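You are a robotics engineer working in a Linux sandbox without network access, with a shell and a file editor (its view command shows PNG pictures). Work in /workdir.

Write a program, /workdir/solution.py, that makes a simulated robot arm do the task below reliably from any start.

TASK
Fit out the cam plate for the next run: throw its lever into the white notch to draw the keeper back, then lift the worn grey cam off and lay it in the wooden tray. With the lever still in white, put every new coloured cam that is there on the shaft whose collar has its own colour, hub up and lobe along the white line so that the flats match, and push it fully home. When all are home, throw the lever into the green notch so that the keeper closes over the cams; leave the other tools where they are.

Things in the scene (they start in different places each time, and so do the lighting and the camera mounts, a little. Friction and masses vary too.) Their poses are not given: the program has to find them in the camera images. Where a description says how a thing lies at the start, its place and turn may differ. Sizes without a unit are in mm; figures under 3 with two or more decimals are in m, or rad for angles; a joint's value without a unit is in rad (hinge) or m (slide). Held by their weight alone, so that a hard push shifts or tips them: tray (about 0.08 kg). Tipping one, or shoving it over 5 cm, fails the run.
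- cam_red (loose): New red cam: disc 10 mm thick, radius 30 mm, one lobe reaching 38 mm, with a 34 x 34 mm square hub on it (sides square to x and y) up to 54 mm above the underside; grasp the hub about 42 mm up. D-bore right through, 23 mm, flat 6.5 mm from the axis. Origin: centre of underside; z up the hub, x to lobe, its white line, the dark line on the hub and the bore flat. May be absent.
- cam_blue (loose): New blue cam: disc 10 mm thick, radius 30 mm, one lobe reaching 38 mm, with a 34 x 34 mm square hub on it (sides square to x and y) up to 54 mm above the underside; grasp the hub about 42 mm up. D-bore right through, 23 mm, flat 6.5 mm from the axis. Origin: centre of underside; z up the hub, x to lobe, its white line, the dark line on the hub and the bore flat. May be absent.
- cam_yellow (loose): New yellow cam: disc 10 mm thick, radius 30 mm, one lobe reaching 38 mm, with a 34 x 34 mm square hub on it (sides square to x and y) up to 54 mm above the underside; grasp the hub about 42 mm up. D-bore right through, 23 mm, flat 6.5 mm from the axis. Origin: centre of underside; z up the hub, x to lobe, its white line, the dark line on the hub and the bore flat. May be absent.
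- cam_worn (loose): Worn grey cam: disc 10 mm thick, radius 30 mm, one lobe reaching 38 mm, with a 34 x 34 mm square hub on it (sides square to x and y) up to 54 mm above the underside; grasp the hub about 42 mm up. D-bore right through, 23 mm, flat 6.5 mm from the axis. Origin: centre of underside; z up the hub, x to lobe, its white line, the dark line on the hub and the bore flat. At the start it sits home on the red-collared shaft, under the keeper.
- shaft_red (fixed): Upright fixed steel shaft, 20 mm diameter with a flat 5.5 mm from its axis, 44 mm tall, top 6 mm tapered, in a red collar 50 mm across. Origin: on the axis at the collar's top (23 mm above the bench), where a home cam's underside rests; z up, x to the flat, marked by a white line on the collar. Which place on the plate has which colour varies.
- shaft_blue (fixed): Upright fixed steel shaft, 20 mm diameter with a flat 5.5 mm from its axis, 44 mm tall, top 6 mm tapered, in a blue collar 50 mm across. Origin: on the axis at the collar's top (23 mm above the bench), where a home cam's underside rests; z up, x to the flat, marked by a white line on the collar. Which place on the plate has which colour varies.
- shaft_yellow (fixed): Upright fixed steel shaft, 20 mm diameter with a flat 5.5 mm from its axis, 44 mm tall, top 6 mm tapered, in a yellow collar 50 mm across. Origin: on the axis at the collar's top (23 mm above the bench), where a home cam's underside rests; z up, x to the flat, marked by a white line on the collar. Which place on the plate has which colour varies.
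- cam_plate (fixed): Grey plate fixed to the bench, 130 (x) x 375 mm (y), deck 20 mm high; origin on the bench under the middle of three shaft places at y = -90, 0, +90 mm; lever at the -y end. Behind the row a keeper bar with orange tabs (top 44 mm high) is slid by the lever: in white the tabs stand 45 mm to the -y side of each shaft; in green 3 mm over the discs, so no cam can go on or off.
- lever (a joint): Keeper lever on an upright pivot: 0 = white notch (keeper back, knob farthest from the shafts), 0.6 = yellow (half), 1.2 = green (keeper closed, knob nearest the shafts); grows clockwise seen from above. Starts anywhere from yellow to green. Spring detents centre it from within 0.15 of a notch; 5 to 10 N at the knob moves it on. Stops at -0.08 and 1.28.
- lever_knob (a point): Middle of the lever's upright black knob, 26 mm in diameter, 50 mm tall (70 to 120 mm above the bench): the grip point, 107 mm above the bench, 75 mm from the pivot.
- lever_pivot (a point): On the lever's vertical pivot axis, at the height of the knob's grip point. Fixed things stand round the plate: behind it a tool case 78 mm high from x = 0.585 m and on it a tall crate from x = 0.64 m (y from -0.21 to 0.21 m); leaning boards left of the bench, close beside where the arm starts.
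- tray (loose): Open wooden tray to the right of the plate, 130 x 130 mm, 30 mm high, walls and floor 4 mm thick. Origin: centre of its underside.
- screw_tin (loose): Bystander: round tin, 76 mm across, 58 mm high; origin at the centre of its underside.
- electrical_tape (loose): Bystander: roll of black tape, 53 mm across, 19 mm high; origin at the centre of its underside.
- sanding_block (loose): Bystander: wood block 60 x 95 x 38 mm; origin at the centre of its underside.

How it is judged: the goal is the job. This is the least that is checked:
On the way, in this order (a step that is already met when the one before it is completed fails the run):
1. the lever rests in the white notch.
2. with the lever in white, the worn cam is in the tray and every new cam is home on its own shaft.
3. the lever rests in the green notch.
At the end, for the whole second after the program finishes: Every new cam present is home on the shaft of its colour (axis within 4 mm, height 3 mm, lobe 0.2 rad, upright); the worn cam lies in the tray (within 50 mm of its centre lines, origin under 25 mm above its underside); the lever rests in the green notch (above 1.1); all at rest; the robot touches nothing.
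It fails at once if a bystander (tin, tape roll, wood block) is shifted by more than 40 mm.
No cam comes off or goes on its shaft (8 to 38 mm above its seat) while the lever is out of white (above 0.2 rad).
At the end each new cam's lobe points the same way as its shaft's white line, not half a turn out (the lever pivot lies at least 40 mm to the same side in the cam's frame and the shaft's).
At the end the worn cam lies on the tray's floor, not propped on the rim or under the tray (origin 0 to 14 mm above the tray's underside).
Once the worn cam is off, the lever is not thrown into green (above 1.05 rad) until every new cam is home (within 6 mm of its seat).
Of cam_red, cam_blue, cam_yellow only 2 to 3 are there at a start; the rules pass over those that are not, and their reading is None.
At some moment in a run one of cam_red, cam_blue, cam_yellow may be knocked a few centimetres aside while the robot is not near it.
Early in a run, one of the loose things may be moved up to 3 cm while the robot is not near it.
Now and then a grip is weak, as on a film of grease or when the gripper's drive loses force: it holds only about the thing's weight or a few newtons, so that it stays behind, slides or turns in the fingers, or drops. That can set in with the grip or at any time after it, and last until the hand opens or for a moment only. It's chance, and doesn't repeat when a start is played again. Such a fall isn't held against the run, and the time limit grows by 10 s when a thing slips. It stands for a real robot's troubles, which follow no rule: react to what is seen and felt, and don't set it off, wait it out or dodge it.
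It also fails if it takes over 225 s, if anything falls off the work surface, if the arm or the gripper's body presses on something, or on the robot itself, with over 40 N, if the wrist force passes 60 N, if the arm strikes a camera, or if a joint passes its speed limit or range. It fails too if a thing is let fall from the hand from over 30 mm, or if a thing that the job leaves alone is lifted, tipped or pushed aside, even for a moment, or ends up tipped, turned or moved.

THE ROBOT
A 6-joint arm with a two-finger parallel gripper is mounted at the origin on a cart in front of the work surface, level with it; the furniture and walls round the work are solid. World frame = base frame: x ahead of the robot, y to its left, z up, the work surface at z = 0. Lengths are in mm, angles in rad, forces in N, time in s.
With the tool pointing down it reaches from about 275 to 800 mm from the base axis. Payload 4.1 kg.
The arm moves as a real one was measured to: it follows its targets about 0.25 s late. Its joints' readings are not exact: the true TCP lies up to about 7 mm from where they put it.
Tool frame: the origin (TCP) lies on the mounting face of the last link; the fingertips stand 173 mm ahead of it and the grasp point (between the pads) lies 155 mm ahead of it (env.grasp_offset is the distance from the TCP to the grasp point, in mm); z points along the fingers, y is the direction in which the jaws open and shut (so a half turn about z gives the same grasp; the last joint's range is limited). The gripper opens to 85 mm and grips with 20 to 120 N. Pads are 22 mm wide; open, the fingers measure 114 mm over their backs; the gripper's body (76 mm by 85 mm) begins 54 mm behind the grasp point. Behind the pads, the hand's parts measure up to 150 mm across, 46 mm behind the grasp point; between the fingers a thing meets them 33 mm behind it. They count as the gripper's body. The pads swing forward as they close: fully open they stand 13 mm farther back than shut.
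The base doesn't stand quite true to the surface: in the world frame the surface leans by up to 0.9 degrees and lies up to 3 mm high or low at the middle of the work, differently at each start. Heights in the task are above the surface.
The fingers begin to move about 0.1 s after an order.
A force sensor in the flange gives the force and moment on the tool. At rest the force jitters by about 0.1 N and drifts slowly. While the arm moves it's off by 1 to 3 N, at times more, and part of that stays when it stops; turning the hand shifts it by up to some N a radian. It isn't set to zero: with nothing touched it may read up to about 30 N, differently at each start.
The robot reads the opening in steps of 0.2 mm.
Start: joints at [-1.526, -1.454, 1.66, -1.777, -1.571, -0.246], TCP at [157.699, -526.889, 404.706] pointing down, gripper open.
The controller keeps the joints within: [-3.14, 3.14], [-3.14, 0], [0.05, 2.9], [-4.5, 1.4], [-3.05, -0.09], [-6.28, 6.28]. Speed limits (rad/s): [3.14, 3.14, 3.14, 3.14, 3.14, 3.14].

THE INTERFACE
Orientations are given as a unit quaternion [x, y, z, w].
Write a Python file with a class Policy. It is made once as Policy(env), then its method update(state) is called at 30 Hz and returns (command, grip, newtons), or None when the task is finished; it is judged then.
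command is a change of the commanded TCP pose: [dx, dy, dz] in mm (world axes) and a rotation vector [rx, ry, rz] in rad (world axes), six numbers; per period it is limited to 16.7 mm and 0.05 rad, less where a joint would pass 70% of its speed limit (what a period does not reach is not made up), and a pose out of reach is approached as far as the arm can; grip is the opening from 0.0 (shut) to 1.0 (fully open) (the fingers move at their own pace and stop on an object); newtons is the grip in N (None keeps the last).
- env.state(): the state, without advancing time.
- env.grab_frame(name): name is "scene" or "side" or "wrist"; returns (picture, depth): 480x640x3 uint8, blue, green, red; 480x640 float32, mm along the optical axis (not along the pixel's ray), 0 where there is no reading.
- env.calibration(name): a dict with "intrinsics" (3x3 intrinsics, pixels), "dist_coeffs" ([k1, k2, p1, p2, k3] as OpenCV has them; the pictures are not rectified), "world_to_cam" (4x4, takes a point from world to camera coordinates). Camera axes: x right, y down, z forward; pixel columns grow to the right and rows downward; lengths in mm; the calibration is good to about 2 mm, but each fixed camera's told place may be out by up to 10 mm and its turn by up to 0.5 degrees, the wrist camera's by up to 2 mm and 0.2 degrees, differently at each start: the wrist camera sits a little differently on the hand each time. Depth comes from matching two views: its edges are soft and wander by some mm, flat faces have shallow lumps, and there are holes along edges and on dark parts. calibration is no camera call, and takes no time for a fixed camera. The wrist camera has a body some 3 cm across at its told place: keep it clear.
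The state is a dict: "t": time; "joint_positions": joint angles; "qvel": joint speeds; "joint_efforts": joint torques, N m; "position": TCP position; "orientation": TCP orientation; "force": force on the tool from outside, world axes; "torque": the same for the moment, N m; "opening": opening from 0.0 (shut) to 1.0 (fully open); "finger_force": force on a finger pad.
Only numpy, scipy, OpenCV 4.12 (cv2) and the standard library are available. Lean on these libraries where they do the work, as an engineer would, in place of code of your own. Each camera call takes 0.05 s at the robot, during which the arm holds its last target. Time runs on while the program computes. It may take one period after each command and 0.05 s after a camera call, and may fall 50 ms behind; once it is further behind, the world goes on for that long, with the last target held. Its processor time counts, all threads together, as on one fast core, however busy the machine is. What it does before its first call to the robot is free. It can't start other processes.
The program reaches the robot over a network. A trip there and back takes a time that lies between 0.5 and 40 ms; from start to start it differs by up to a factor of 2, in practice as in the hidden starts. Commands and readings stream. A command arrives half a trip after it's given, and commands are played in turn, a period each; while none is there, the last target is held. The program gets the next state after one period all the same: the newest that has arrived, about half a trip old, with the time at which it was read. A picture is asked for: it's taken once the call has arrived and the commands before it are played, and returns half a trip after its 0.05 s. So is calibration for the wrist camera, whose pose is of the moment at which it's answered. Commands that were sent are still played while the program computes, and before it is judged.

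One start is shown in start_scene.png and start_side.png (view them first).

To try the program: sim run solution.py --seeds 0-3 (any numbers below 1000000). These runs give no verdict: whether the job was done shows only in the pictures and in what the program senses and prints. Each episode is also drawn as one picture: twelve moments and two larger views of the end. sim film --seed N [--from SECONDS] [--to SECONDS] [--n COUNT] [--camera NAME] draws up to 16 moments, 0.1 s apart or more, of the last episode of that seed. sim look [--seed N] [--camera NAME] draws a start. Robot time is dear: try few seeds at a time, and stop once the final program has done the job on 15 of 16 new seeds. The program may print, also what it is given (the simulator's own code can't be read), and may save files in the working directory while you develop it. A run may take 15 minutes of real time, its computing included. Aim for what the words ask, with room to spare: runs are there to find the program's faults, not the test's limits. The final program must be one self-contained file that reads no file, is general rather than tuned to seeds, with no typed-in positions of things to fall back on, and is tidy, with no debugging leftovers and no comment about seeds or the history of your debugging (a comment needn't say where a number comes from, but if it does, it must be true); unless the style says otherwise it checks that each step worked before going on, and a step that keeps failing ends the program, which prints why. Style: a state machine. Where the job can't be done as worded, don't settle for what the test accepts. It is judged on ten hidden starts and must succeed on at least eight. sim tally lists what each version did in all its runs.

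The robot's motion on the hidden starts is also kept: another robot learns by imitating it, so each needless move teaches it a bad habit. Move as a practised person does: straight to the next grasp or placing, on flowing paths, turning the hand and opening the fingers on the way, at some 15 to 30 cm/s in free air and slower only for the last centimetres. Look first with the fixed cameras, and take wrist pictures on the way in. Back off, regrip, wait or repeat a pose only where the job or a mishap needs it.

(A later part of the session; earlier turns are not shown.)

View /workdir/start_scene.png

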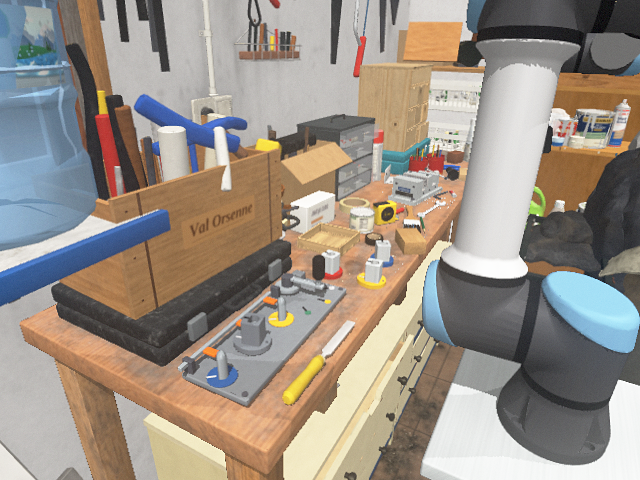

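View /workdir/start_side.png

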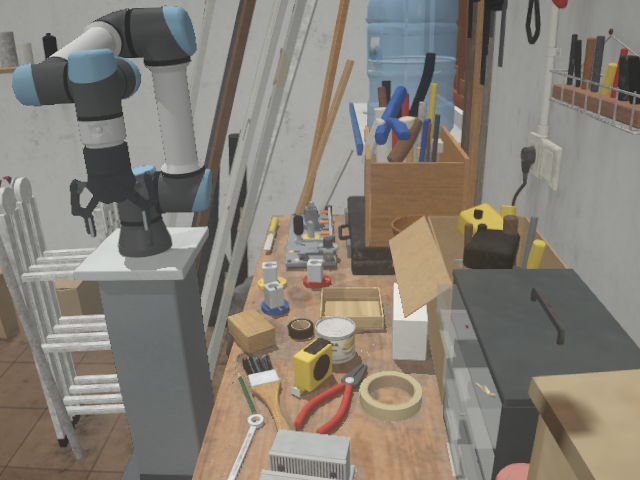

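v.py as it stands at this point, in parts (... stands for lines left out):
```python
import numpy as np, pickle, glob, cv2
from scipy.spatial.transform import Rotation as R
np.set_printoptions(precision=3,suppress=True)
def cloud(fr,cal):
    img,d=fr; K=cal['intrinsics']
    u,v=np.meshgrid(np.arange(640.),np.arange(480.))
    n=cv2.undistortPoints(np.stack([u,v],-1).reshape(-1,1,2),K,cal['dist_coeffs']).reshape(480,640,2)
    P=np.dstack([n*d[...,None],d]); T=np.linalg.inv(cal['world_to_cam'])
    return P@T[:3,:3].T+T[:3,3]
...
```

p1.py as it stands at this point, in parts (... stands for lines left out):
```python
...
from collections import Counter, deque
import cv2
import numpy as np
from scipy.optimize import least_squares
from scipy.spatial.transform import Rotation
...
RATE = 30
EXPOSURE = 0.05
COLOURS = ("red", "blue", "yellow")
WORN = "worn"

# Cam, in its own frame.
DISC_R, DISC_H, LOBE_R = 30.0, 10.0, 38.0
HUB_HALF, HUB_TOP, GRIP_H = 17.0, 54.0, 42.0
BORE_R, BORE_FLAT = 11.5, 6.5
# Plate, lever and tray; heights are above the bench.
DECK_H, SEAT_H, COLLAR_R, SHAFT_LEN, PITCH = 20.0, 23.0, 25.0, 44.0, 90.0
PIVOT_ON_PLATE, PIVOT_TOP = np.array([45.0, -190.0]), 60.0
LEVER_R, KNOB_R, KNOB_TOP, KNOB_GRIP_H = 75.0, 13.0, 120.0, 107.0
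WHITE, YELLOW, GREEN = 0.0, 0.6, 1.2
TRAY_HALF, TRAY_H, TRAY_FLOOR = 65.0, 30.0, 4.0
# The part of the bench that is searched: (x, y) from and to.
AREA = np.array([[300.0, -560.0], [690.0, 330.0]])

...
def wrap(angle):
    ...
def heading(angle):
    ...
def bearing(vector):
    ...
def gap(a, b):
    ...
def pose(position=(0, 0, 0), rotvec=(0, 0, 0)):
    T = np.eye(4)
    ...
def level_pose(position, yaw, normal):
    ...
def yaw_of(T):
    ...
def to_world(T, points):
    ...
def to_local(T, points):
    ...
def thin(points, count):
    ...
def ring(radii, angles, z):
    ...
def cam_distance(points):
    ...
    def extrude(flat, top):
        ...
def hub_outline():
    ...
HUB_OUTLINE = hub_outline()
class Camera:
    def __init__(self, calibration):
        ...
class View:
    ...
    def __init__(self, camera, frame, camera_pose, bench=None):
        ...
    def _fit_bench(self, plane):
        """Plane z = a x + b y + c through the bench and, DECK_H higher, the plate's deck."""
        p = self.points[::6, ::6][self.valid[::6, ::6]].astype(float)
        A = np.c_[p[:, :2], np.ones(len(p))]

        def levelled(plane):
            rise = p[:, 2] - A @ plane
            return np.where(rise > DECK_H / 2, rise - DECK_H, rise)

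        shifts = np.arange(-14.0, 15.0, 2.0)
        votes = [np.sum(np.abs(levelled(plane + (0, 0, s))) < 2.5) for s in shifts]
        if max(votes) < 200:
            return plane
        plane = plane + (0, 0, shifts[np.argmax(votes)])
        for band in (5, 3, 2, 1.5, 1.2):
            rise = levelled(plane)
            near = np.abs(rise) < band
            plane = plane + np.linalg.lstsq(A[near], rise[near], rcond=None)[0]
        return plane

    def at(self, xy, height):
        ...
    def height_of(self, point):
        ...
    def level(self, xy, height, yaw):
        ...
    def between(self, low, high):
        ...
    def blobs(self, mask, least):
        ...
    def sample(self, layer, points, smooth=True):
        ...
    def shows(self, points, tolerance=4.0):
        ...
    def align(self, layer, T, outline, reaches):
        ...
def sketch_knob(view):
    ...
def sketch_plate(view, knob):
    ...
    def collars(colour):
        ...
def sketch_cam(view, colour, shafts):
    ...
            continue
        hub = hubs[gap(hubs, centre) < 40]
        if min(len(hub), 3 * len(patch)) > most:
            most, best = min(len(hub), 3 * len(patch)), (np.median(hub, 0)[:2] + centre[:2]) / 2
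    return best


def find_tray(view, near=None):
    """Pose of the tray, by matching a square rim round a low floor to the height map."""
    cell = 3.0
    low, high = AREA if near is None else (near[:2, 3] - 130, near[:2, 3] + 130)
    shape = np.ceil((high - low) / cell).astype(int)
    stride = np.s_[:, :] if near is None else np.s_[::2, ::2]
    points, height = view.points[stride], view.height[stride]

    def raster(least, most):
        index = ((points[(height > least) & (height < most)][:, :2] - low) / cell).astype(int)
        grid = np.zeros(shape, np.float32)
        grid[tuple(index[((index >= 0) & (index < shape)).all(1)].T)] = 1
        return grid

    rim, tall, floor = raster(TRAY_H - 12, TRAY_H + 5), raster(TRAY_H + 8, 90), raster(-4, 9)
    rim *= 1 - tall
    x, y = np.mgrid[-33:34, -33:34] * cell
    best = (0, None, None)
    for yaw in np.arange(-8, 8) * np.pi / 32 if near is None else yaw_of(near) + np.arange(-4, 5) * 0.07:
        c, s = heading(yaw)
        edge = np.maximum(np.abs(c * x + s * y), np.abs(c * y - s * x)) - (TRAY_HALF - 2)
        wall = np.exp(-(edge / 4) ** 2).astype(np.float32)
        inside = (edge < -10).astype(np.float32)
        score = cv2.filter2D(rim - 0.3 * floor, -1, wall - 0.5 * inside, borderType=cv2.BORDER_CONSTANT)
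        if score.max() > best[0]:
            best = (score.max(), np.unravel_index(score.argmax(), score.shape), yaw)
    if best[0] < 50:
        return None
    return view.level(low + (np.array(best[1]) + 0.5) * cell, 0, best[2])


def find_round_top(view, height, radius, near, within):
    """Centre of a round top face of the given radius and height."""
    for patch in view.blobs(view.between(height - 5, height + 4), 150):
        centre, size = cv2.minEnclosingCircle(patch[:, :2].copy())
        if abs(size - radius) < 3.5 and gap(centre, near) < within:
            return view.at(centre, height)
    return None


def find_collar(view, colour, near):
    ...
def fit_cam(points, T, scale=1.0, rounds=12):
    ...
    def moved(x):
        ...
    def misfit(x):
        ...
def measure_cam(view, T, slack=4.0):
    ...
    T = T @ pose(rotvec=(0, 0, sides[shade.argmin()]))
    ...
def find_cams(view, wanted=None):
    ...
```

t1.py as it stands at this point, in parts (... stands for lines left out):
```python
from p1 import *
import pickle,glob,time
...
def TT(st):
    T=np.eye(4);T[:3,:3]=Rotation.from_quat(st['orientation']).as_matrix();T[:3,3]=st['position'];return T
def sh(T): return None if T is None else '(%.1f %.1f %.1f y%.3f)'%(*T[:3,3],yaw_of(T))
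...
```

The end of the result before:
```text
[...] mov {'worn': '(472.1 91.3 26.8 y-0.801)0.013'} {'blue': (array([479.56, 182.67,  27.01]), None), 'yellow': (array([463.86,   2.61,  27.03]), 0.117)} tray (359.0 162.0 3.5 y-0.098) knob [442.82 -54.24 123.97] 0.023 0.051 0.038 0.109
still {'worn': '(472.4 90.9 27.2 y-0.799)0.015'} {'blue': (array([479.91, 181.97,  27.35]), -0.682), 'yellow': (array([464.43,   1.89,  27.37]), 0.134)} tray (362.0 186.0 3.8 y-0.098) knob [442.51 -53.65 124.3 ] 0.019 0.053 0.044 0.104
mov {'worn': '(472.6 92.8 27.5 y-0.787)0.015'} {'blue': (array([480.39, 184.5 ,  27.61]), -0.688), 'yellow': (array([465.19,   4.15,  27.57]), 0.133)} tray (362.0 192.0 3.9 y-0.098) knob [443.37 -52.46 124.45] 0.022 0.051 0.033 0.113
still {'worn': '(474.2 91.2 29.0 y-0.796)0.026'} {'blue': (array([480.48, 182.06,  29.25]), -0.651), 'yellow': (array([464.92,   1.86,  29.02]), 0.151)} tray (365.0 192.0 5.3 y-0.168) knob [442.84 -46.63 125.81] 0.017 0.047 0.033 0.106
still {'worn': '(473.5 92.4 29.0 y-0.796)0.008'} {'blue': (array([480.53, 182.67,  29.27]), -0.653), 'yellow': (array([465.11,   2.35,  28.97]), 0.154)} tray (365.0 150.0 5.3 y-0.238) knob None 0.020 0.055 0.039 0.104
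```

```bash
cd /workdir; cat > t2.py <<'E'
from p1 import *
import pickle,glob,time
rows=[[],[]]
for fn in sorted(glob.glob('d/s*.pkl')):
    d=pickle.load(open(fn,'rb'))
    for r,n in zip(rows,('scene','side')):
        c=Camera(d[n][1]);v=View(c,d[n][0],c.pose);m=v.between(-10,100);p=v.points[m];h=v.height[m];o=np.argsort(h)
        im=np.zeros((420,330,3),'u1');hc=cv2.applyColorMap(np.clip((h+5)*5,0,255).astype(np.uint8),cv2.COLORMAP_TURBO)[:,0]
        for i in o: cv2.circle(im,(int(p[i,0]-360),int(-140-p[i,1])),1,hc[i].tolist(),-1)
        r.append(im);print(n,v.bench)
cv2.imwrite('o.png',np.vstack([np.hstack(r) for r in rows]))
log,fr=pickle.load(open(sorted(glob.glob('d/w*.pkl'))[0],'rb'));f=[f for f in fr if f['tag']=='still'][2]
c=Camera(f['c']);v=View(c,f['f'],c.pose);print(v.height[30:70:4,360:405:3].round(1))
E
python3 t2.py
```

View /workdir/o.png

```text
scene [ 6.19866386e-03  4.83004260e-03 -8.31963319e+00]
side [0. 0. 0.]
scene [ 1.54832569e-02  3.15838163e-05 -7.46681418e+00]
side [0. 0. 0.]
scene [-2.06891427e-03  7.02774765e-03  4.65474693e+00]
side [0. 0. 0.]
scene [-0.00846988  0.00300657 -2.71271449]
side [0. 0. 0.]
scene [-3.80617966e-04  4.69890459e-03  3.03287804e+00]
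side [0. 0. 0.]
scene [-1.10790038e-02 -1.68212532e-03  1.13692222e+01]
side [0. 0. 0.]
[[34.4 33.1 33.9 34.7 37.  47.4 54.6 55.9 56.5 54.9 45.2 38.  34.3 34.
  33.7]
 [34.2 33.9 37.3 48.5 53.  57.  56.  57.4 56.9 55.9 58.2 56.2 45.3 35.6
  33.2]
 [33.6 36.1 51.1 58.1 57.3 58.8 56.5 57.1 57.9 55.5 56.6 57.3 57.5 45.5
  35. ]
 [35.4 44.  56.  57.5 55.9 57.7 57.2 56.8 57.5 58.6 57.6 58.3 57.9 57.
  51.9]
 [40.5 56.  56.4 56.8 57.4 56.5 55.9 57.4 57.6 56.9 57.8 56.6 56.9 58.2
  55.9]
 [50.7 57.  57.8 56.5 56.6 56.6 58.1 55.1 58.4 58.3 55.3 56.6 57.2 57.
  56.5]
 [48.2 56.4 55.9 57.9 56.6 56.4 56.5 58.8 56.8 56.6 57.3 56.4 56.4 57.4
  57.1]
 [45.7 54.7 57.6 57.7 56.4 55.  55.9 57.3 54.8 55.8 57.6 57.3 56.7 55.9
  53.8]
 [40.9 50.6 57.4 55.8 56.1 56.2 56.  57.1 58.2 58.1 56.5 58.3 57.4 56.9
  49.8]
 [38.  47.3 54.4 55.8 56.4 57.  56.5 59.  58.1 57.5 56.5 56.9 56.6 48.4
  35.1]]
```

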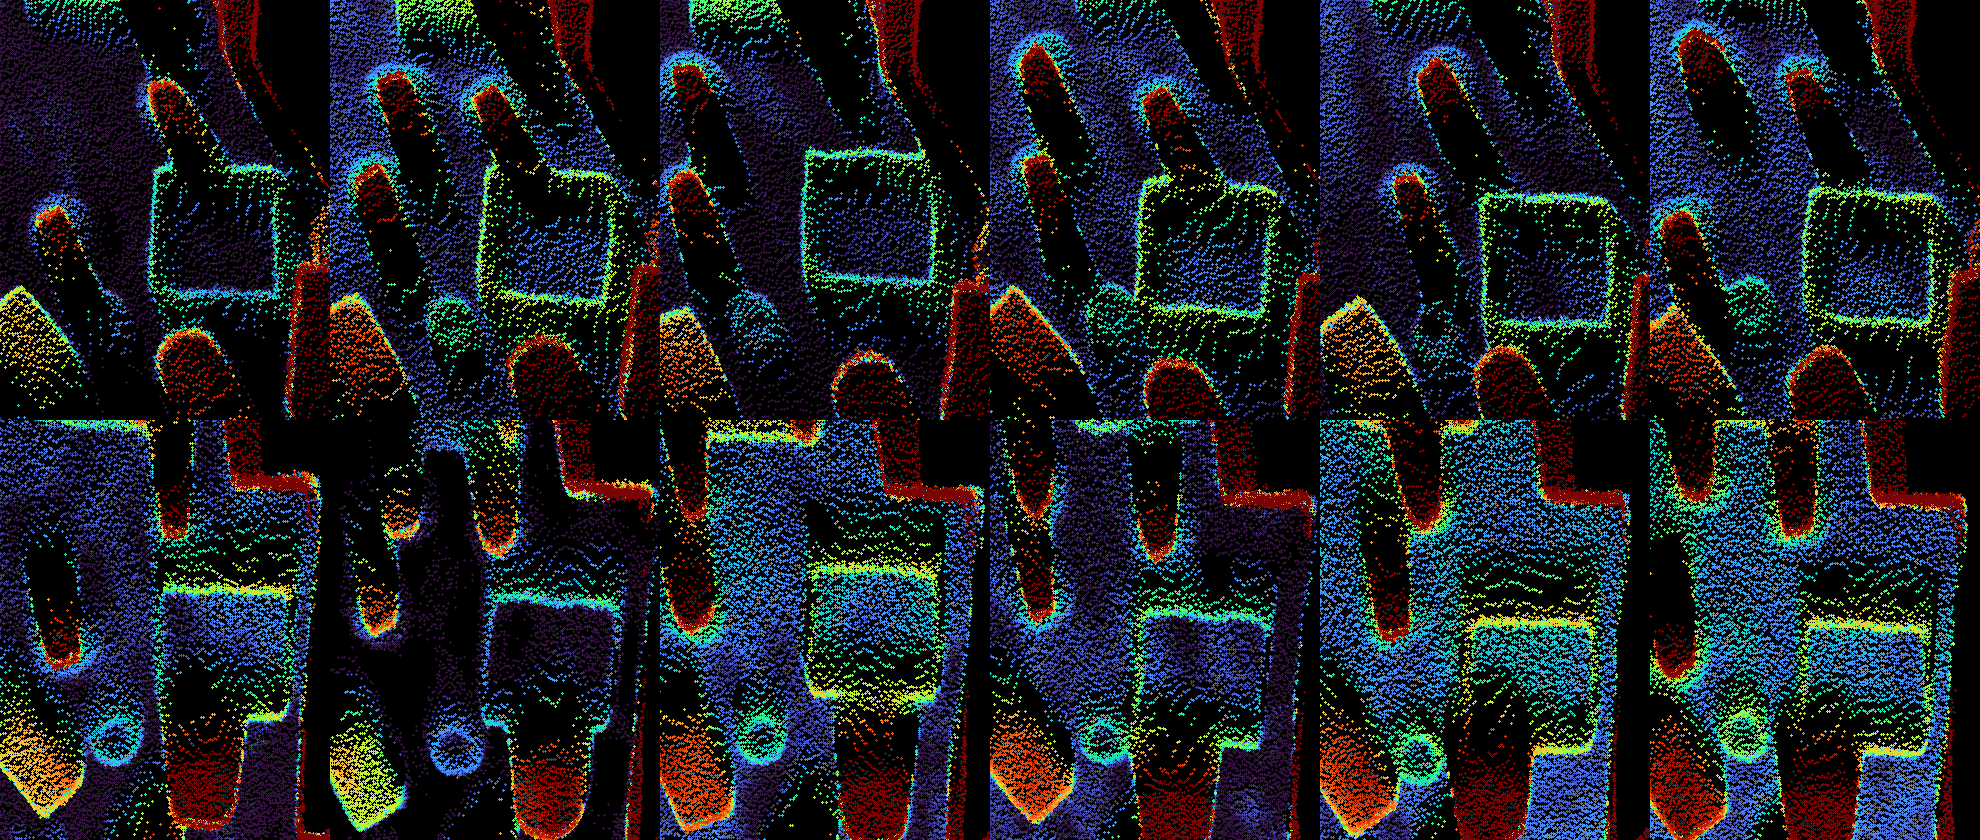

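```bash
cd /workdir; cat > t3.py <<'E'
from v import *
def rep(tag,P,d):
    p=P[(d>0)&(P[...,0]>540)&(P[...,0]<720)]
    for z0,z1 in ((100,160),(160,230),(230,300),(300,450)):
        print(tag,z0,[int(np.percentile(q[:,0],3)) if len(q:=p[(p[:,2]>z0)&(p[:,2]<z1)&(abs(p[:,1]-y)<25)])>8 else 0 for y in range(-500,300,50)])
print(list(range(-500,300,50)))
for fn in sorted(glob.glob('d/w*.pkl')):
    log,fr=pickle.load(open(fn,'rb'))
    for i in (0,1,3): rep(fr[i]['n'],cloud(fr[i]['f'],fr[i]['c']),fr[i]['f'][1])
    print()
E
python3 t3.py
```

```text
[-500, -450, -400, -350, -300, -250, -200, -150, -100, -50, 0, 50, 100, 150, 200, 250]
scene 100 [667, 666, 668, 0, 0, 634, 623, 623, 628, 630, 633, 635, 638, 640, 643, 0]
scene 160 [679, 677, 676, 0, 0, 637, 626, 626, 628, 629, 632, 634, 627, 618, 619, 618]
scene 230 [0, 0, 0, 0, 0, 638, 626, 627, 629, 627, 635, 637, 632, 618, 618, 619]
scene 300 [0, 0, 0, 0, 0, 0, 699, 678, 654, 645, 669, 663, 680, 682, 675, 660]
side 100 [665, 665, 669, 671, 683, 644, 628, 0, 0, 0, 0, 0, 0, 0, 0, 0]
side 160 [669, 671, 672, 683, 0, 647, 634, 0, 0, 0, 672, 0, 0, 0, 0, 0]
side 230 [0, 0, 0, 0, 0, 655, 644, 636, 640, 644, 646, 643, 633, 629, 627, 626]
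side 300 [0, 0, 0, 0, 0, 0, 703, 673, 659, 650, 671, 670, 687, 684, 672, 667]
wrist 100 [0, 0, 0, 0, 0, 0, 616, 0, 0, 0, 0, 0, 0, 0, 0, 0]
wrist 160 [0, 0, 0, 0, 0, 0, 0, 0, 0, 0, 0, 0, 0, 0, 0, 0]
wrist 230 [0, 0, 0, 0, 0, 0, 0, 0, 0, 0, 0, 0, 0, 0, 0, 0]
wrist 300 [0, 0, 0, 0, 0, 0, 0, 0, 0, 0, 0, 0, 0, 0, 0, 0]

scene 100 [654, 652, 653, 677, 652, 618, 613, 614, 616, 618, 622, 624, 627, 630, 635, 0]
scene 160 [655, 653, 656, 0, 648, 618, 613, 614, 615, 618, 620, 621, 625, 617, 615, 615]
scene 230 [0, 0, 0, 0, 0, 619, 612, 615, 616, 614, 623, 624, 609, 609, 608, 608]
scene 300 [0, 0, 0, 0, 0, 700, 681, 654, 638, 628, 652, 653, 670, 685, 659, 648]
side 100 [655, 656, 658, 664, 671, 659, 620, 617, 0, 0, 0, 0, 0, 0, 0, 0]
side 160 [657, 658, 661, 670, 672, 642, 621, 627, 0, 0, 0, 0, 0, 0, 0, 0]
side 230 [0, 0, 0, 0, 0, 639, 622, 620, 618, 620, 626, 626, 621, 621, 623, 621]
side 300 [0, 0, 0, 0, 0, 0, 689, 658, 645, 636, 661, 659, 679, 677, 658, 653]
wrist 100 [0, 0, 0, 0, 0, 616, 613, 0, 0, 0, 0, 0, 0, 0, 0, 0]
wrist 160 [0, 0, 0, 0, 0, 0, 0, 0, 0, 0, 0, 0, 0, 0, 0, 0]
wrist 230 [0, 0, 0, 0, 0, 0, 0, 0, 0, 0, 0, 0, 0, 0, 0, 0]
wrist 300 [0, 0, 0, 0, 0, 0, 0, 0, 0, 0, 0, 0, 0, 0, 0, 0]

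scene 100 [653, 655, 657, 682, 658, 0, 613, 612, 616, 619, 621, 623, 625, 628, 631, 0]
scene 160 [664, 669, 668, 693, 0, 0, 611, 611, 612, 615, 619, 620, 623, 606, 606, 606]
scene 230 [0, 0, 0, 0, 0, 625, 610, 612, 614, 614, 619, 622, 623, 605, 605, 605]
scene 300 [0, 0, 0, 0, 0, 0, 681, 673, 643, 632, 655, 649, 664, 665, 662, 645]
side 100 [663, 660, 661, 662, 664, 672, 623, 622, 0, 0, 0, 0, 0, 0, 0, 0]
side 160 [664, 663, 666, 675, 686, 687, 638, 625, 0, 0, 0, 0, 0, 621, 0, 0]
side 230 [0, 0, 0, 0, 0, 0, 631, 623, 622, 623, 622, 622, 620, 616, 618, 631]
side 300 [0, 0, 0, 0, 0, 0, 695, 688, 651, 638, 667, 662, 673, 674, 665, 660]
wrist 100 [0, 0, 0, 0, 0, 614, 613, 616, 0, 0, 0, 0, 0, 0, 0, 0]
wrist 160 [0, 0, 0, 0, 0, 0, 0, 0, 0, 0, 0, 0, 0, 0, 0, 0]
wrist 230 [0, 0, 0, 0, 0, 0, 0, 0, 0, 0, 0, 0, 0, 0, 0, 0]
wrist 300 [0, 0, 0, 0, 0, 0, 0, 0, 0, 0, 0, 0, 0, 0, 0, 0]
```

```bash
cd /workdir; python3 - <<'E'
s=open('p1.py').read()
s=s.replace("from scipy.spatial.transform import Rotation\n","from scipy.signal import lfilter\nfrom scipy.spatial import cKDTree\nfrom scipy.spatial.transform import Rotation\n")
s=s.replace("np.array([45.0, -190.0]), 60.0","np.array([45.0, -190.0]), 57.0")
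s=s.replace("p = self.points[::6, ::6][self.valid[::6, ::6]].astype(float)","p = thin(self.points[::2, ::2][self.valid[::2, ::2]], 5000).astype(float)")
s=s.replace("if max(votes) < 200:","if max(votes) < 150:")
a=s.index("def find_tray");b=s.index("def find_round_top")
s=s[:a]+'''def find_tray(view, low, high, yaws):
    """Pose of the tray within a rectangle, by matching its square rim to the height map."""
    cell = 3.0
    shape = np.ceil((high - low) / cell).astype(int)

    def raster(least, most):
        index = ((thin(view.points[view.between(least, most)], 30000)[:, :2] - low) / cell).astype(int)
        grid = np.zeros(shape, np.float32)
        grid[tuple(index[((index >= 0) & (index < shape)).all(1)].T)] = 1
        return grid

    rim = raster(12, TRAY_H + 4) * (1 - raster(TRAY_H + 6, 70))
    evidence = rim - 0.3 * raster(-4, 9)
    x, y = np.mgrid[-31:32, -31:32] * cell
    best = (0, None, None)
    for yaw in yaws:
        c, s = heading(yaw)
        edge = np.maximum(np.abs(c * x + s * y), np.abs(c * y - s * x)) - (TRAY_HALF - 2)
        template = np.exp(-(edge / 4) ** 2) - 0.25 * (edge < -10)
        score = cv2.filter2D(evidence, -1, template.astype(np.float32), borderType=cv2.BORDER_CONSTANT)
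        if score.max() > best[0]:
            best = (score.max(), np.unravel_index(score.argmax(), score.shape), yaw)
    if best[0] < 70:
        return None
    return view.level(low + (np.array(best[1]) + 0.5) * cell, 0, best[2])


'''+s[b:]
s=s.replace('''    for patch in view.blobs(view.between(height - 5, height + 4), 150):
        centre, size = cv2.minEnclosingCircle(patch[:, :2].copy())
        if abs(size - radius) < 3.5 and gap(centre, near) < within:
            return view.at(centre, height)
''','''    for patch in view.blobs(view.between(height - 3.5, height + 4), 300):
        centre, size = cv2.minEnclosingCircle(patch[:, :2].copy())
        filled = cv2.contourArea(cv2.convexHull(patch[:, :2].copy())) / (np.pi * size ** 2)
        if abs(size - radius) < 3.5 and filled > 0.75 and gap(centre, near) < within:
            return view.at(centre, height)
''')
open('p1.py','w').write(s)
E
cat > p2.py <<'E'


# ---------------------------------------------------------------- motion
#
# The hand frame has its origin at the grasp point, z up away from the fingers, y along the
# jaws' travel and x towards the wrist camera. Its coordinates are (x, y, z, yaw, lean x, lean y).

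FAST, RISE, ACCELERATION, TURN_RATE = 270.0, 200.0, 800.0, 1.25
JAW_SPAN, FINGERTIP = 85.0, 18.0
OPEN_FOR_HUB, OPEN_FOR_KNOB = 56.0, 50.0
CAM_GRIP, KNOB_GRIP = 30.0, 20.0
CRUISE_H = 89.0         # clears everything on the bench but the knob
STRAIGHT_LIFT = 50.0    # how far the hand moves straight up or down at either end of a move
CAMERA_BERTH = 36.0
# Boxes round the hand's parts, as (centre, half size): fingers, links, knuckles, body.
HAND_BOXES = np.array([[(0, 0, 1), (12, 43, 19)], [(0, 0, 30), (20, 60, 10)],
                       [(0, 0, 55), (20, 75, 18)], [(0, 0, 105), (42, 43, 51)]], float)


def hand_pose(q):
    return pose(q[:3], (q[4], q[5], 0)) @ pose(rotvec=(0, 0, q[3]))


def coordinates(T):
    upright = level_pose((0, 0, 0), 0, T[:3, 2])[:3, :3]
    lean = cv2.Rodrigues(upright)[0].ravel()
    return np.r_[T[:3, 3], yaw_of(upright.T @ T[:3, :3]), lean[:2]]


def tcp_pose(state):
    return pose(state["position"], Rotation.from_quat(state["orientation"]).as_rotvec())


def stroke(shift, speed, seconds=0.0):
    """Steps, one a period, of a straight move that speeds up and slows down evenly."""
    length, turn = np.linalg.norm(shift[:3]), np.linalg.norm(shift[3:])
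    ramp = max(min(speed / ACCELERATION, np.sqrt(length / ACCELERATION)), min(0.3, np.sqrt(turn / 4)), 0.06)
    run = max(length / speed, turn / TURN_RATE, ramp, seconds - ramp)
    weights = np.convolve(np.ones(int(np.ceil(run * RATE))), np.ones(int(np.ceil(ramp * RATE))))
    return np.outer(weights / weights.sum(), shift)


def overlay(plan, steps, start=0):
    total = np.zeros((max(len(plan), start + len(steps)), 6))
    total[:len(plan)] = plan
    total[start:start + len(steps)] += steps
    return total


def vertical(rise):
    return np.array([0, 0, rise, 0, 0, 0], float)


class Arm:
    """The commanded hand coordinates and the steps still to be played; moves may overlap."""

    def __init__(self, state, grasp_offset):
        self.flange = pose((0, 0, grasp_offset), (np.pi, 0, 0))
        self.q = coordinates(self.hand(state))
        self.plan = np.zeros((0, 6))

    def hand(self, state):
        return tcp_pose(state) @ np.linalg.inv(self.flange)

    @property
    def goal(self):
        return self.q + self.plan.sum(0)

    def add(self, steps, start=0):
        self.plan = overlay(self.plan, steps, start)

    def then(self, goal, speed, overlap=0):
        self.add(stroke(goal - self.goal, speed), max(len(self.plan) - overlap, 0))

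    def halt(self):
        self.plan = self.plan[:0]

    def foresee(self, plan):
        """The path that the lagging arm would take for a plan."""
        ahead = np.cumsum(overlay(plan, np.zeros((12, 6)), len(plan)), 0)
        return self.q + lfilter([0.22], [1, -0.78], ahead, axis=0)

    def command(self):
        before = hand_pose(self.q) @ self.flange
        if len(self.plan):
            self.q, self.plan = self.q + self.plan[0], self.plan[1:]
        after = hand_pose(self.q) @ self.flange
        turn = Rotation.from_matrix(after[:3, :3] @ before[:3, :3].T).as_rotvec()
        return np.r_[after[:3, 3] - before[:3, 3], turn]


# ---------------------------------------------------------------- the job

class GiveUp(Exception):
    """A step keeps failing, or something that the job needs cannot be found."""


class Policy:
    """State machine. Each state is a generator that yields once a period and returns the next state."""

    ATTEMPTS = 4

    def __init__(self, env):
        self.env = env
        self.state = env.state()
        self.arm = Arm(self.state, env.grasp_offset)
        self.wrist = Camera(env.calibration("wrist"))
        self.mount = np.linalg.inv(self.arm.hand(self.state)) @ self.wrist.pose
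        self.fixed = {name: Camera(env.calibration(name)) for name in ("scene", "side")}
        self.jaws, self.squeeze = JAW_SPAN, KNOB_GRIP
        self.forces = deque(maxlen=6)
        self.failures = Counter()
        self.view = None            # the latest wrist view
        self.furniture = None       # points of the tall things behind the work
        self.plate = self.tray = self.pivot = self.knob = None
        self.seats = {}             # colour: pose of a cam that is home on that shaft
        self.cams = {}              # colour: pose, for the cams still to be dealt with
        self.notch = WHITE          # where the lever is to go next
        self.job = WORN             # the cam in work
        self.held = None            # its pose in the hand frame
        self.states = {
            "survey": self.survey, "grip lever": self.grip_lever, "throw lever": self.throw_lever,
            "next cam": self.next_cam, "pick": self.pick, "lay in tray": self.lay_in_tray,
            "carry to shaft": self.carry_to_shaft, "push home": self.push_home,
            "find cam": self.find_cam, "withdraw": self.withdraw}
        self.machine = self.run()

    def update(self, state):
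        self.state = state
        self.forces.append(np.asarray(state["force"], float))
        if next(self.machine, "finished") == "finished":
            return None
        return self.arm.command(), self.jaws / JAW_SPAN, self.squeeze

    def run(self):
        name = "survey"
        try:
            while name != "done":
                name = yield from self.states[name]()
            print("Done: the cams are home and the keeper is closed.")
        except GiveUp as reason:
            print(f"Stopped in '{name}': {reason}")

    def failed(self, what, then):
        """Count a mishap, and name the state that deals with it."""
        self.failures[what] += 1
        if self.failures[what] >= self.ATTEMPTS:
            raise GiveUp(f"{what}, {self.ATTEMPTS} times")
        print(f"{self.state['t']:.1f} s: {what}")
        return then

    # ------------------------------------------------------------ senses

    @property
    def hand(self):
        return self.arm.hand(self.state)

    @property
    def opening(self):
        return self.state["opening"] * JAW_SPAN

    def holding(self, width):
        return abs(self.opening - width) < 5

    def look_fixed(self, name):
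        camera = self.fixed[name]
        return View(camera, self.env.grab_frame(name), camera.pose)

    def look(self):
        """Wrist picture, placed where the moving hand was when the exposure began."""
        before = self.env.state()
        frame = self.env.grab_frame("wrist")
        self.state = self.env.state()
        span = max(self.state["t"] - before["t"], EXPOSURE)
        first, last = coordinates(self.arm.hand(before)), coordinates(self.hand)
        moved = last - first
        moved[3] = wrap(moved[3])
        camera_pose = hand_pose(first + moved * (1 - EXPOSURE / span)) @ self.mount
        self.view = View(self.wrist, frame, camera_pose, self.view.bench)
        return self.view

    def note_cams(self, near=None):
        """Update the cams still to be dealt with from the latest view; returns the colours seen."""
        seen = find_cams(self.view, near)
        for colour, T in seen.items():
            if colour in self.cams or (colour != WORN and not self.is_home(T, colour)):
                self.cams[colour] = T
        return seen.keys()

    def note_seat(self, colour):
        found = find_collar(self.view, colour, self.seats[colour][:3, 3])
        if found:
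            position, yaw = found
            yaw = yaw_of(self.seats[colour]) if yaw is None else yaw
            self.seats[colour] = level_pose(position, yaw, self.view.normal)
        return found is not None

    def note_lever(self):
        """Update knob and pivot from the latest view; True if the knob was seen."""
        pivot = find_round_top(self.view, PIVOT_TOP, 14.0, self.pivot, 25)
        knob = find_round_top(self.view, KNOB_TOP, KNOB_R - 1.5, self.pivot, LEVER_R + 25)
        self.pivot = self.pivot if pivot is None else pivot
        self.knob = self.knob if knob is None else knob
        return knob is not None

    def note_tray(self):
        centre = self.tray[:2, 3]
        tray = find_tray(self.view, centre - 130, centre + 130, yaw_of(self.tray) + np.arange(-3, 4) * 0.08)
        if tray is not None and gap(tray[:2, 3], centre) < 60:
            self.tray = tray
            return True
        return False

    def note_held(self):
        """Measure how the cam sits in the fingers; False if it is not found there."""
        hand = self.view.pose @ np.linalg.inv(self.mount)
        for slid in (0, -10, 10, -20):
            found = measure_cam(self.view, hand @ pose((0, 0, slid)) @ self.held, 6.0)
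            if found:
                self.held = np.linalg.inv(hand) @ found[0]
                return True
        return False

    def is_home(self, T, colour):
        off = np.linalg.inv(self.seats[colour]) @ T
        return (gap(off[:3, 3], (0, 0)) < 6 and abs(yaw_of(off)) < 0.25
                and abs(self.view.height_of(T[:3, 3]) - SEAT_H) < 1.8)

    def lever_angle(self):
        return YELLOW - wrap(bearing(self.pivot - self.knob) - yaw_of(self.plate))

    # ------------------------------------------------------------ planning

    def clearance(self, T, points):
        """Room between the hand at pose T and the points or, for the camera, the furniture."""
        outside = np.abs(to_local(T, points)[:, None] - HAND_BOXES[:, 0]) - HAND_BOXES[:, 1]
        camera_room = self.furniture.query((T @ self.mount)[:3, 3])[0] - CAMERA_BERTH + 10
        return min(np.linalg.norm(np.maximum(outside, 0), axis=2).min(initial=99), camera_room)

    def headroom(self, path, start, goal):
        """Least z of the grasp point along a path, for the hand and what hangs in it."""
        hang = FINGERTIP if self.held is None else -self.held[2, 3]
        bench = self.view.at(goal, 0)[2]
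        out, left = gap(path, start), gap(path, goal)
        least = np.minimum(bench + CRUISE_H + hang, STRAIGHT_LIFT + np.minimum(start[2] + out, goal[2] + left))
        over_knob = gap(path, self.knob) < KNOB_R + LOBE_R + 14
        least[over_knob] = self.knob[2] + hang + 10
        return np.where((out < 1.5) | (left < 5), -np.inf, least)

    def travel(self, goal):
        """Plan one flowing move: up, across and down, overlapping as far as there is room."""
        arm = self.arm
        arm.halt()
        start = arm.q
        straight = stroke((goal - start) * (1, 1, 0, 1, 1, 1), FAST)
        progress = np.cumsum(np.abs(straight).sum(1))
        bow = np.diff(np.r_[0, np.sin(np.pi * progress / max(progress[-1], 1e-9))])
        for swerve in range(0, 70, 10):
            across = straight - np.outer(bow, (swerve, 0, 0, 0, 0, 0))
            path = arm.foresee(across)
            top = max(self.headroom(path, start, goal).max() + 4, start[2], goal[2])
            path[:, 2] = min(top, self.knob[2] + GRIP_H)
            cameras = [(hand_pose(q) @ self.mount)[:3, 3] for q in path[::2]]
            room = self.furniture.query(cameras)[0]
            if room.min() >= min(CAMERA_BERTH, room[0] - 1, room[-1] - 1):
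                break
        up = stroke(vertical(top - start[2]), RISE)
        for delay in range(len(up) + 8):
            arm.plan = overlay(up, across, delay)
            path = arm.foresee(arm.plan)
            if np.all(path[:, 2] >= self.headroom(path, start, goal)):
                break
        self.plan_descent(start, goal)

    def plan_descent(self, start, goal):
        """Come down as early as there is room, but not so as to arrive before the move across ends."""
        arm = self.arm
        arm.plan[:, 2] = np.maximum(arm.plan[:, 2], 0)
        level = arm.plan
        down = stroke(vertical(goal[2] - arm.goal[2]), RISE)
        for delay in range(max(len(level) - len(down), 0), len(level) + 10):
            arm.plan = overlay(level, down, delay)
            path = arm.foresee(arm.plan)
            if np.all((path[:, 2] >= self.headroom(path, start, goal))[delay:]):
                break

    def steer(self, start, goal):
        """Bend the move under way towards a better known goal."""
        arm = self.arm
        shift = goal - arm.goal
        moving = np.flatnonzero(np.abs(arm.plan[:, :2]).sum(1) > 1e-6)
        seconds = moving[-1] / RATE if len(moving) else 0.2
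        if np.linalg.norm(shift[:3]) < 5 and abs(shift[3]) < 0.1:
            arm.add(stroke(shift, FAST, seconds))
        else:
            arm.add(stroke(shift * (1, 1, 0, 1, 1, 1), FAST / 2, seconds))
            arm.plan = arm.plan[:np.flatnonzero(np.abs(arm.plan[:, [0, 1, 3]]).sum(1) > 0)[-1] + 1]
            self.plan_descent(start, goal)

    def grasp_pose(self):
        """The one of the hub's four grips that has room at both ends and needs the least turning."""
        cam = self.cams[self.job]
        near = self.view.points[::4, ::4][self.view.between(12, 85)[::4, ::4]]
        away = gap(near, cam[:3, 3])
        knob = ring([KNOB_R], np.arange(12) * np.pi / 6, 0)[:, 0] + self.knob
        obstacles = np.vstack([thin(near[(away > 28) & (away < 90)], 400)] + [knob - (0, 0, z) for z in (0, 20, 40)])
        options = []
        for quarter in range(4):
            grip = pose((0, 0, GRIP_H), (0, 0, quarter * np.pi / 2))
            q = coordinates(cam @ grip)
            room, turning = self.clearance(cam @ grip, obstacles), abs(q[3])
            if self.job != WORN:
                fitted = self.seats[self.job] @ grip
                room = min(room, self.clearance(fitted, knob))
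                turning += abs(yaw_of(fitted)) + abs(yaw_of(fitted) - q[3])
            options.append((turning + 0.6 * (quarter > 0) + max(7 - room, 0), q))
        return min(options, key=lambda option: option[0])[1]

    def knob_pose(self, angle):
        yaw = yaw_of(self.plate) + YELLOW - angle
        return coordinates(self.view.level(self.pivot[:2] - LEVER_R * heading(yaw), KNOB_GRIP_H, yaw))

    def tray_pose(self, lift):
        """Hand over the tray, turned no further than it takes to keep the camera off the furniture."""
        spot = self.tray[:2, 3] - (8, 0)
        for yaw in np.arange(0, 1.7, 0.1):
            T = self.view.level(spot, TRAY_FLOOR, yaw + yaw_of(self.held)) @ np.linalg.inv(self.held)
            if self.furniture.query((T @ self.mount)[:3, 3])[0] > CAMERA_BERTH + 10:
                break
        return coordinates(T) + vertical(lift)

    def shaft_pose(self, lift, back=0.0):
        T = self.seats[self.job] @ pose((0, 0, lift)) @ np.linalg.inv(self.held)
        return coordinates(T @ pose((-back, 0, 0)))

    # ------------------------------------------------------------ actions

    def until(self, condition):
        """Let the plan play until a condition holds or the arm is at rest; False if the cam is lost."""
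        idle = 0
        while not condition() and idle < 15:
            if self.held is not None and not self.holding(2 * HUB_HALF):
                return False
            idle = 0 if len(self.arm.plan) else idle + 1
            yield
        return True

    def near(self, distance):
        return (yield from self.until(lambda: gap(self.hand[:3, 3], self.arm.goal) < distance))

    def arrive(self, distance):
        return (yield from self.until(lambda: np.linalg.norm(self.hand[:3, 3] - self.arm.goal[:3]) < distance))

    def tare(self):
        return np.mean(self.forces, 0)

    def guarded(self, limit, slack, zero):
        """Play the plan out, or stop where the hand is pushed up by `limit`; True on such a touch."""
        def touched():
            return (self.forces[-1] - zero)[2] > limit

        yield from self.until(lambda: touched() or np.linalg.norm(self.hand[:3, 3] - self.arm.goal[:3]) < slack)
        if not touched():
            return False
        self.arm.halt()
        self.arm.add(vertical(min(self.hand[2, 3] - self.arm.q[2], 15))[None])
        yield
        return True

    def close_on(self, width, newtons):
        """Close the fingers; True if they stop on something of the expected width."""
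        self.jaws, self.squeeze = 0.0, newtons
        openings = deque(maxlen=3)
        for tick in range(2 * RATE):
            yield
            openings.append(self.opening)
            if self.opening < width - 6 or (tick > 8 and np.ptp(openings) < 0.3):
                break
        return self.holding(width)

    def release(self, jaws):
        """Open the fingers, taking a picture of the result while they move."""
        self.jaws, self.held = jaws, None
        for _ in range(5):
            yield
        self.look()
        for _ in range(RATE):
            if self.opening > jaws - 10:
                break
            yield

    def rise_to(self, height):
        self.arm.halt()
        self.arm.then(self.arm.q + vertical(max(height - self.view.height_of(self.arm.q), 0)), RISE)
        yield from self.arrive(3)

    # ------------------------------------------------------------ states

    def survey(self):
        """Get the layout from the fixed cameras."""
        yield
        scene = self.view = self.look_fixed("scene")
        knob = sketch_knob(scene)
        layout = None if knob is None else sketch_plate(scene, knob)
        if layout is None:
            return self.failed("plate or lever not seen", "survey")
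        self.plate, places = layout
        self.knob = scene.at(knob, KNOB_TOP)
        self.pivot = to_world(self.plate, np.r_[PIVOT_ON_PLATE, PIVOT_TOP])
        self.seats = {c: self.plate @ pose((0, PITCH * place, SEAT_H)) for c, place in places.items()}
        plate_end = to_world(self.plate, np.array([0, -260, 0]))[1]
        self.tray = find_tray(scene, AREA[0], np.array([AREA[1, 0], plate_end]), np.arange(-8, 8) * np.pi / 32)
        if self.tray is None:
            return self.failed("tray not seen", "survey")
        behind = scene.between(85, 450) & (scene.points[..., 0] > self.plate[0, 3] + 80)
        self.furniture = cKDTree(thin(scene.points[behind], 8000))
        self.cams = {WORN: self.seats["red"]}
        shafts = [seat[:3, 3] for seat in self.seats.values()]
        for view in (scene, self.look_fixed("side")):
            for colour in COLOURS:
                spot = None if colour in self.cams else sketch_cam(view, colour, shafts)
                if spot is not None:
                    self.cams[colour] = scene.level(spot, 0, 0)
        return "grip lever"

    def grip_lever(self):
        """Reach for the knob, looking at the cams and the lever on the way."""
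        start, self.jaws = self.arm.q, OPEN_FOR_KNOB
        self.travel(self.knob_pose(self.lever_angle()))
        if self.notch == WHITE:
            yield from self.near(230)
            self.look()
            self.note_cams()
        seen = False
        for distance in (110, 45):
            yield from self.near(distance)
            self.look()
            seen |= self.note_lever()
            self.steer(start, self.knob_pose(self.lever_angle()))
        if self.notch == WHITE:
            self.note_cams(self.seats["red"][:3, 3])
        if not seen:
            yield from self.rise_to(KNOB_TOP + 70)
            return self.failed("knob not seen", "grip lever")
        bumped = yield from self.guarded(12, 4, self.tare())
        if bumped or not (yield from self.close_on(2 * KNOB_R, KNOB_GRIP)):
            yield from self.release(OPEN_FOR_KNOB)
            yield from self.rise_to(KNOB_TOP + 50)
            return self.failed("knob missed", "grip lever")
        return "throw lever"

    def throw_lever(self):
        """Take the knob round its arc to the notch, the hand turning with the lever."""
        angle = self.lever_angle()
        sweep = self.notch - angle
        share = np.r_[0, np.cumsum(stroke(np.array([1.0, 0, 0, sweep, 0, 0]), FAST)[:, 0])]
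        self.arm.add(np.diff([self.knob_pose(angle + sweep * s) for s in share], axis=0))
        yield from self.arrive(2.5)
        yield from self.release(OPEN_FOR_KNOB)
        if not self.note_lever():
            yield from self.rise_to(KNOB_TOP + 40)
            self.look()
            self.note_lever()
        if abs(self.lever_angle() - self.notch) > 0.1:
            yield from self.rise_to(KNOB_TOP + 40)
            return self.failed("lever not in its notch", "grip lever")
        return "next cam" if self.notch == WHITE else "withdraw"

    def next_cam(self):
        """The worn cam first, then the new ones from the far end of the plate towards the lever."""
        yield from ()
        if not self.cams:
            self.notch = GREEN
            return "grip lever"
        self.job = WORN if WORN in self.cams else max(self.cams, key=lambda c: gap(self.seats[c][:3, 3], self.pivot))
        return "pick"

    def pick(self):
        """Reach for the cam's hub, looking again on the way in case it has been moved."""
        start, self.jaws = self.arm.q, OPEN_FOR_HUB
        self.travel(self.grasp_pose())
        seen = False
        for distance in (130, 35):
            yield from self.near(distance)
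            self.look()
            if self.job in self.note_cams(self.cams[self.job][:3, 3]):
                seen = True
                self.steer(start, self.grasp_pose())
            if self.job == WORN:
                for colour in ("blue", "yellow"):
                    self.note_seat(colour)
        if not seen:
            return self.failed(f"{self.job} cam not where it was", "find cam")
        bumped = yield from self.guarded(10, 4, self.tare())
        if bumped or not (yield from self.close_on(2 * HUB_HALF, CAM_GRIP)):
            yield from self.release(OPEN_FOR_HUB)
            return self.failed(f"{self.job} cam missed", "find cam")
        self.held = np.linalg.inv(hand_pose(self.arm.q)) @ self.cams[self.job]
        if self.job == WORN and gap(self.cams[WORN][:3, 3], self.seats["red"][:3, 3]) < 20:
            self.seats["red"] = self.cams[WORN]
        return "lay in tray" if self.job == WORN else "carry to shaft"

    def lost(self):
        self.cams[self.job] = self.hand @ self.held
        self.held = None
        self.arm.halt()
        return self.failed(f"{self.job} cam slipped out of the fingers", "find cam")

    def lay_in_tray(self):
        """Carry the worn cam over, checking on the tray, and set it down on the floor."""
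        start = self.arm.q
        self.travel(self.tray_pose(10))
        for distance in (170, 40):
            if not (yield from self.near(distance)):
                return self.lost()
            self.look()
            if distance > 100:
                self.note_cams()
            else:
                self.note_held()
            self.note_tray()
            self.steer(start, self.tray_pose(10))
        self.arm.then(self.arm.goal - vertical(15), 25, overlap=4)
        yield from self.guarded(4, 0.5, self.tare())
        if not self.holding(2 * HUB_HALF):
            return self.lost()
        cam = self.cams[WORN] = self.hand @ self.held
        yield from self.release(OPEN_FOR_HUB)
        found = measure_cam(self.view, cam, 6.0)
        if not (found and self.in_tray(found[0])):
            return self.failed("worn cam not seen on the tray's floor", "find cam")
        del self.cams[WORN]
        return "next cam"

    def in_tray(self, T):
        inside = np.abs(to_local(self.tray, T[:3, 3])[:2]).max() < 42
        return inside and self.view.height_of(T[:3, 3]) < TRAY_FLOOR + 4

    def carry_to_shaft(self):
        """Come in from a little behind the shaft, so that one picture shows collar and held cam."""
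        self.travel(self.shaft_pose(SHAFT_LEN + 34, back=28))
        if not (yield from self.until(lambda: len(self.arm.plan) < 3)):
            return self.lost()
        self.arm.then(self.shaft_pose(SHAFT_LEN + 12), 70, overlap=2)
        if not (yield from self.until(lambda: len(self.arm.plan) < 9)):
            return self.lost()
        self.look()
        if not self.note_held():
            return self.failed(f"{self.job} cam not seen in the fingers", "carry to shaft")
        if not self.note_seat(self.job):
            return self.failed(f"{self.job} collar not seen", "carry to shaft")
        self.arm.add(stroke(self.shaft_pose(SHAFT_LEN + 12) - self.arm.goal, 70, 0.25))
        return "push home"

    def push_home(self):
        """Slide the cam down its shaft, slowly at the taper and at the seat, until it is felt to stop."""
        arm, zero = self.arm, self.tare()
        arm.then(self.shaft_pose(SHAFT_LEN - 12), 35, overlap=2)
        arm.then(self.shaft_pose(6), 60, overlap=2)
        arm.then(self.shaft_pose(-5), 18, overlap=2)
        yield from self.guarded(12, 0.5, zero)
        if not self.holding(2 * HUB_HALF):
            return self.lost()
        cam = self.cams[self.job] = self.hand @ self.held
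        if self.view.height_of(cam[:3, 3]) > SEAT_H + SHAFT_LEN - 12:
            return self.failed(f"{self.job} cam caught on the top of its shaft", "carry to shaft")
        yield from self.release(OPEN_FOR_HUB)
        found = measure_cam(self.view, cam, 6.0)
        if not (found and self.is_home(found[0], self.job)):
            return self.failed(f"{self.job} cam not seen home", "find cam")
        del self.cams[self.job]
        return "next cam"

    def find_cam(self):
        """Look for the cam in work from higher up."""
        self.jaws = OPEN_FOR_HUB
        yield from self.rise_to(190)
        self.look()
        if self.job not in self.note_cams():
            raise GiveUp(f"{self.job} cam not found")
        cam = self.cams[self.job]
        if self.in_tray(cam) if self.job == WORN else self.is_home(cam, self.job):
            del self.cams[self.job]
            return "next cam"
        return "pick"

    def withdraw(self):
        yield from self.rise_to(KNOB_TOP + 55)
        return "done"
E
cat > dev_tail.py <<'E'


import pickle as _pk, time as _tm
_Base=Policy
def _sh(T): return None if T is None else '(%.1f %.1f %.1f y%.3f t%.3f)'%(*T[:3,3],yaw_of(T),np.hypot(T[0,2],T[1,2]))
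class Policy(_Base):
    def __init__(s,env):
        s._log=[];s._fr=[];s._name='';s._ev=[]
        super().__init__(env)
        for k,f in list(s.states.items()):
            def w(k=k,f=f):
                s._name=k;s._p('>>',k,s.job)
                return (yield from f())
            s.states[k]=w
    def _p(s,*a): s._ev.append('%.2f '%s.state['t']+' '.join(map(str,a)))
    def look(s):
        v=super().look();s._fr.append(dict(t=s.state['t'],name=s._name,job=s.job,img=v.image,depth=v.depth,pose=v.pose,bench=v.bench,held=s.held,cam='wrist'));s._p(' look',len(s._fr)-1,np.round(s.hand[:3,3]));return v
    def look_fixed(s,n):
        v=super().look_fixed(n);s._fr.append(dict(t=s.state['t'],name=s._name,job=s.job,img=v.image,depth=v.depth,pose=v.pose,bench=v.bench,held=None,cam=n));return v
    def note_cams(s,*a):
        r=super().note_cams(*a);s._p('  cams',list(r),{k:_sh(v) for k,v in s.cams.items() if k in r});return r
    def note_seat(s,c):
        r=super().note_seat(c);s._p('  seat',c,r,_sh(s.seats[c]));return r
    def note_held(s):
        r=super().note_held();s._p('  held',r,_sh(s.held));return r
    def note_tray(s):
        o=_sh(s.tray);r=super().note_tray();s._p('  tray',r,o,_sh(s.tray));return r
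    def note_lever(s):
        r=super().note_lever();s._p('  lever',r,s.knob.round(1),s.pivot.round(1),'%.3f r%.1f'%(s.lever_angle(),gap(s.knob,s.pivot)));return r
    def is_home(s,T,c):
        r=super().is_home(T,c)
        if s._name=='push home': s._p('  home',r,_sh(np.linalg.inv(s.seats[c])@T),'h%.1f'%s.view.height_of(T[:3,3]))
        return r
    def update(s,st):
        try: r=super().update(st)
        except Exception:
            import traceback;print(traceback.format_exc());r=None
        s._log.append(np.r_[st['t'],coordinates(s.arm.hand(st)),s.arm.q,st['force'],st['torque'],st['opening']*85,st['finger_force'],list(s.states).index(s._name) if s._name else 0])
        if r is None:
            n='d/r%d.pkl'%(_tm.time_ns()//1000000%10**9);print(n)
            _pk.dump(dict(log=np.array(s._log),fr=s._fr,ev=s._ev,mount=s.mount,cal={k:s.env.calibration(k) for k in ('wrist','scene','side')}),open(n,'wb'))
        return r
E
cat > mk.sh <<'E'
cat p1.py p2.py > solution.py; cat solution.py dev_tail.py > dev.py
E
sh mk.sh; cat > t1.py <<'E'
from p1 import *
import pickle,glob,time
def sh(T): return None if T is None else '(%.1f %.1f %.1f y%.3f)'%(*T[:3,3],yaw_of(T))
for fn in sorted(glob.glob('d/s*.pkl')):
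    d=pickle.load(open(fn,'rb'))
    c=Camera(d['scene'][1]);v=View(c,d['scene'][0],c.pose);k=sketch_knob(v);pl,pc=sketch_plate(v,k)
    S=[to_world(pl,np.array([0,90.*i,0])) for i in (-1,0,1)];t=time.time()
    print(k,sh(pl),pc,[sketch_cam(v,x,S) for x in COLOURS],sh(find_tray(v,AREA[0],np.array([690,pl[1,3]-260]),np.arange(-8,8)*np.pi/32)),time.time()-t)
    c=Camera(d['side'][1]);v=View(c,d['side'][0],c.pose);print('    ',v.bench,[sketch_cam(v,x,S) for x in COLOURS])
E
python3 t1.py
```

```text
[438.30133856 -39.67706132] (466.8 106.8 -4.7 y-0.083) {'blue': 1, 'yellow': -1, 'red': 0} [array([ 514.2452 , -232.68454], dtype=float32), None, array([ 413.19562, -351.76425], dtype=float32)] (577.5 -375.5 -6.6 y0.000) 0.2500636577606201
     [ 0.00826812  0.0080355  -3.7886725 ] [array([ 543.5417, -250.3156], dtype=float32), None, array([ 425.94623, -384.695  ], dtype=float32)]
[471.79394927 -55.42530861] (484.5 91.6 0.1 y0.031) {'blue': 0, 'yellow': -1, 'red': 1} [array([ 516.9104 , -233.08319], dtype=float32), array([ 399.37903, -311.58478], dtype=float32), array([ 421.59723, -218.15335], dtype=float32)] (577.5 -375.5 1.4 y-0.098) 0.24567770957946777
     [ 8.28253580e-03 -1.37770858e-04 -1.59652720e+01] [array([ 516.8154 , -265.36893], dtype=float32), array([ 411.58838, -350.7681 ], dtype=float32), array([ 439.78967, -254.61273], dtype=float32)]
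[448.93684603 -54.30822367] (479.5 93.4 4.1 y-0.099) {'blue': -1, 'yellow': 1, 'red': 0} [array([ 386.27066, -206.94058], dtype=float32), None, array([ 376.50754, -318.00198], dtype=float32)] (571.5 -357.5 0.5 y0.000) 0.17152619361877441
     [-5.70336742e-03  5.83202011e-03  8.33941025e+00] [array([ 406.5896 , -228.99257], dtype=float32), None, array([ 395.83136, -349.16992], dtype=float32)]
[484.18662627 -28.48583894] (484.7 119.3 -6.5 y0.081) {'blue': 1, 'yellow': 0, 'red': -1} [array([ 526.4845 , -234.86853], dtype=float32), array([ 403.75046, -193.72852], dtype=float32), array([ 399.8957 , -299.73853], dtype=float32)] (574.5 -387.5 -8.8 y-0.098) 0.1993105411529541
     [-1.14810746e-02  2.50058808e-04  3.22656621e+00] [array([ 534.33966, -270.44885], dtype=float32), array([ 420.06244, -224.15393], dtype=float32), array([ 412.97815, -337.54156], dtype=float32)]
[461.4575018  -32.51469779] (482.5 116.2 3.4 y-0.032) {'blue': -1, 'yellow': 1, 'red': 0} [array([ 444.1026 , -320.51086], dtype=float32), array([ 473.83777, -209.18597], dtype=float32), None] (589.5 -402.5 0.6 y0.000) 0.22811293601989746
     [-3.05571252e-03  6.91493833e-03  1.10570437e+01] [array([ 436.57608, -353.15674], dtype=float32), array([ 468.83246, -243.02118], dtype=float32), None]
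[463.78121779 -23.19887705] (490.6 122.6 5.7 y-0.078) {'blue': 1, 'yellow': 0, 'red': -1} [array([ 507.5997 , -213.77814], dtype=float32), array([ 408.2599 , -181.46704], dtype=float32), array([ 388.7347, -356.4693], dtype=float32)] (583.5 -399.5 6.2 y-0.098) 0.24355363845825195
     [-1.47914521e-02  3.67411926e-03  1.42438600e+01] [array([ 511.85327, -252.21234], dtype=float32), array([ 411.4564, -216.2811], dtype=float32), None]
```

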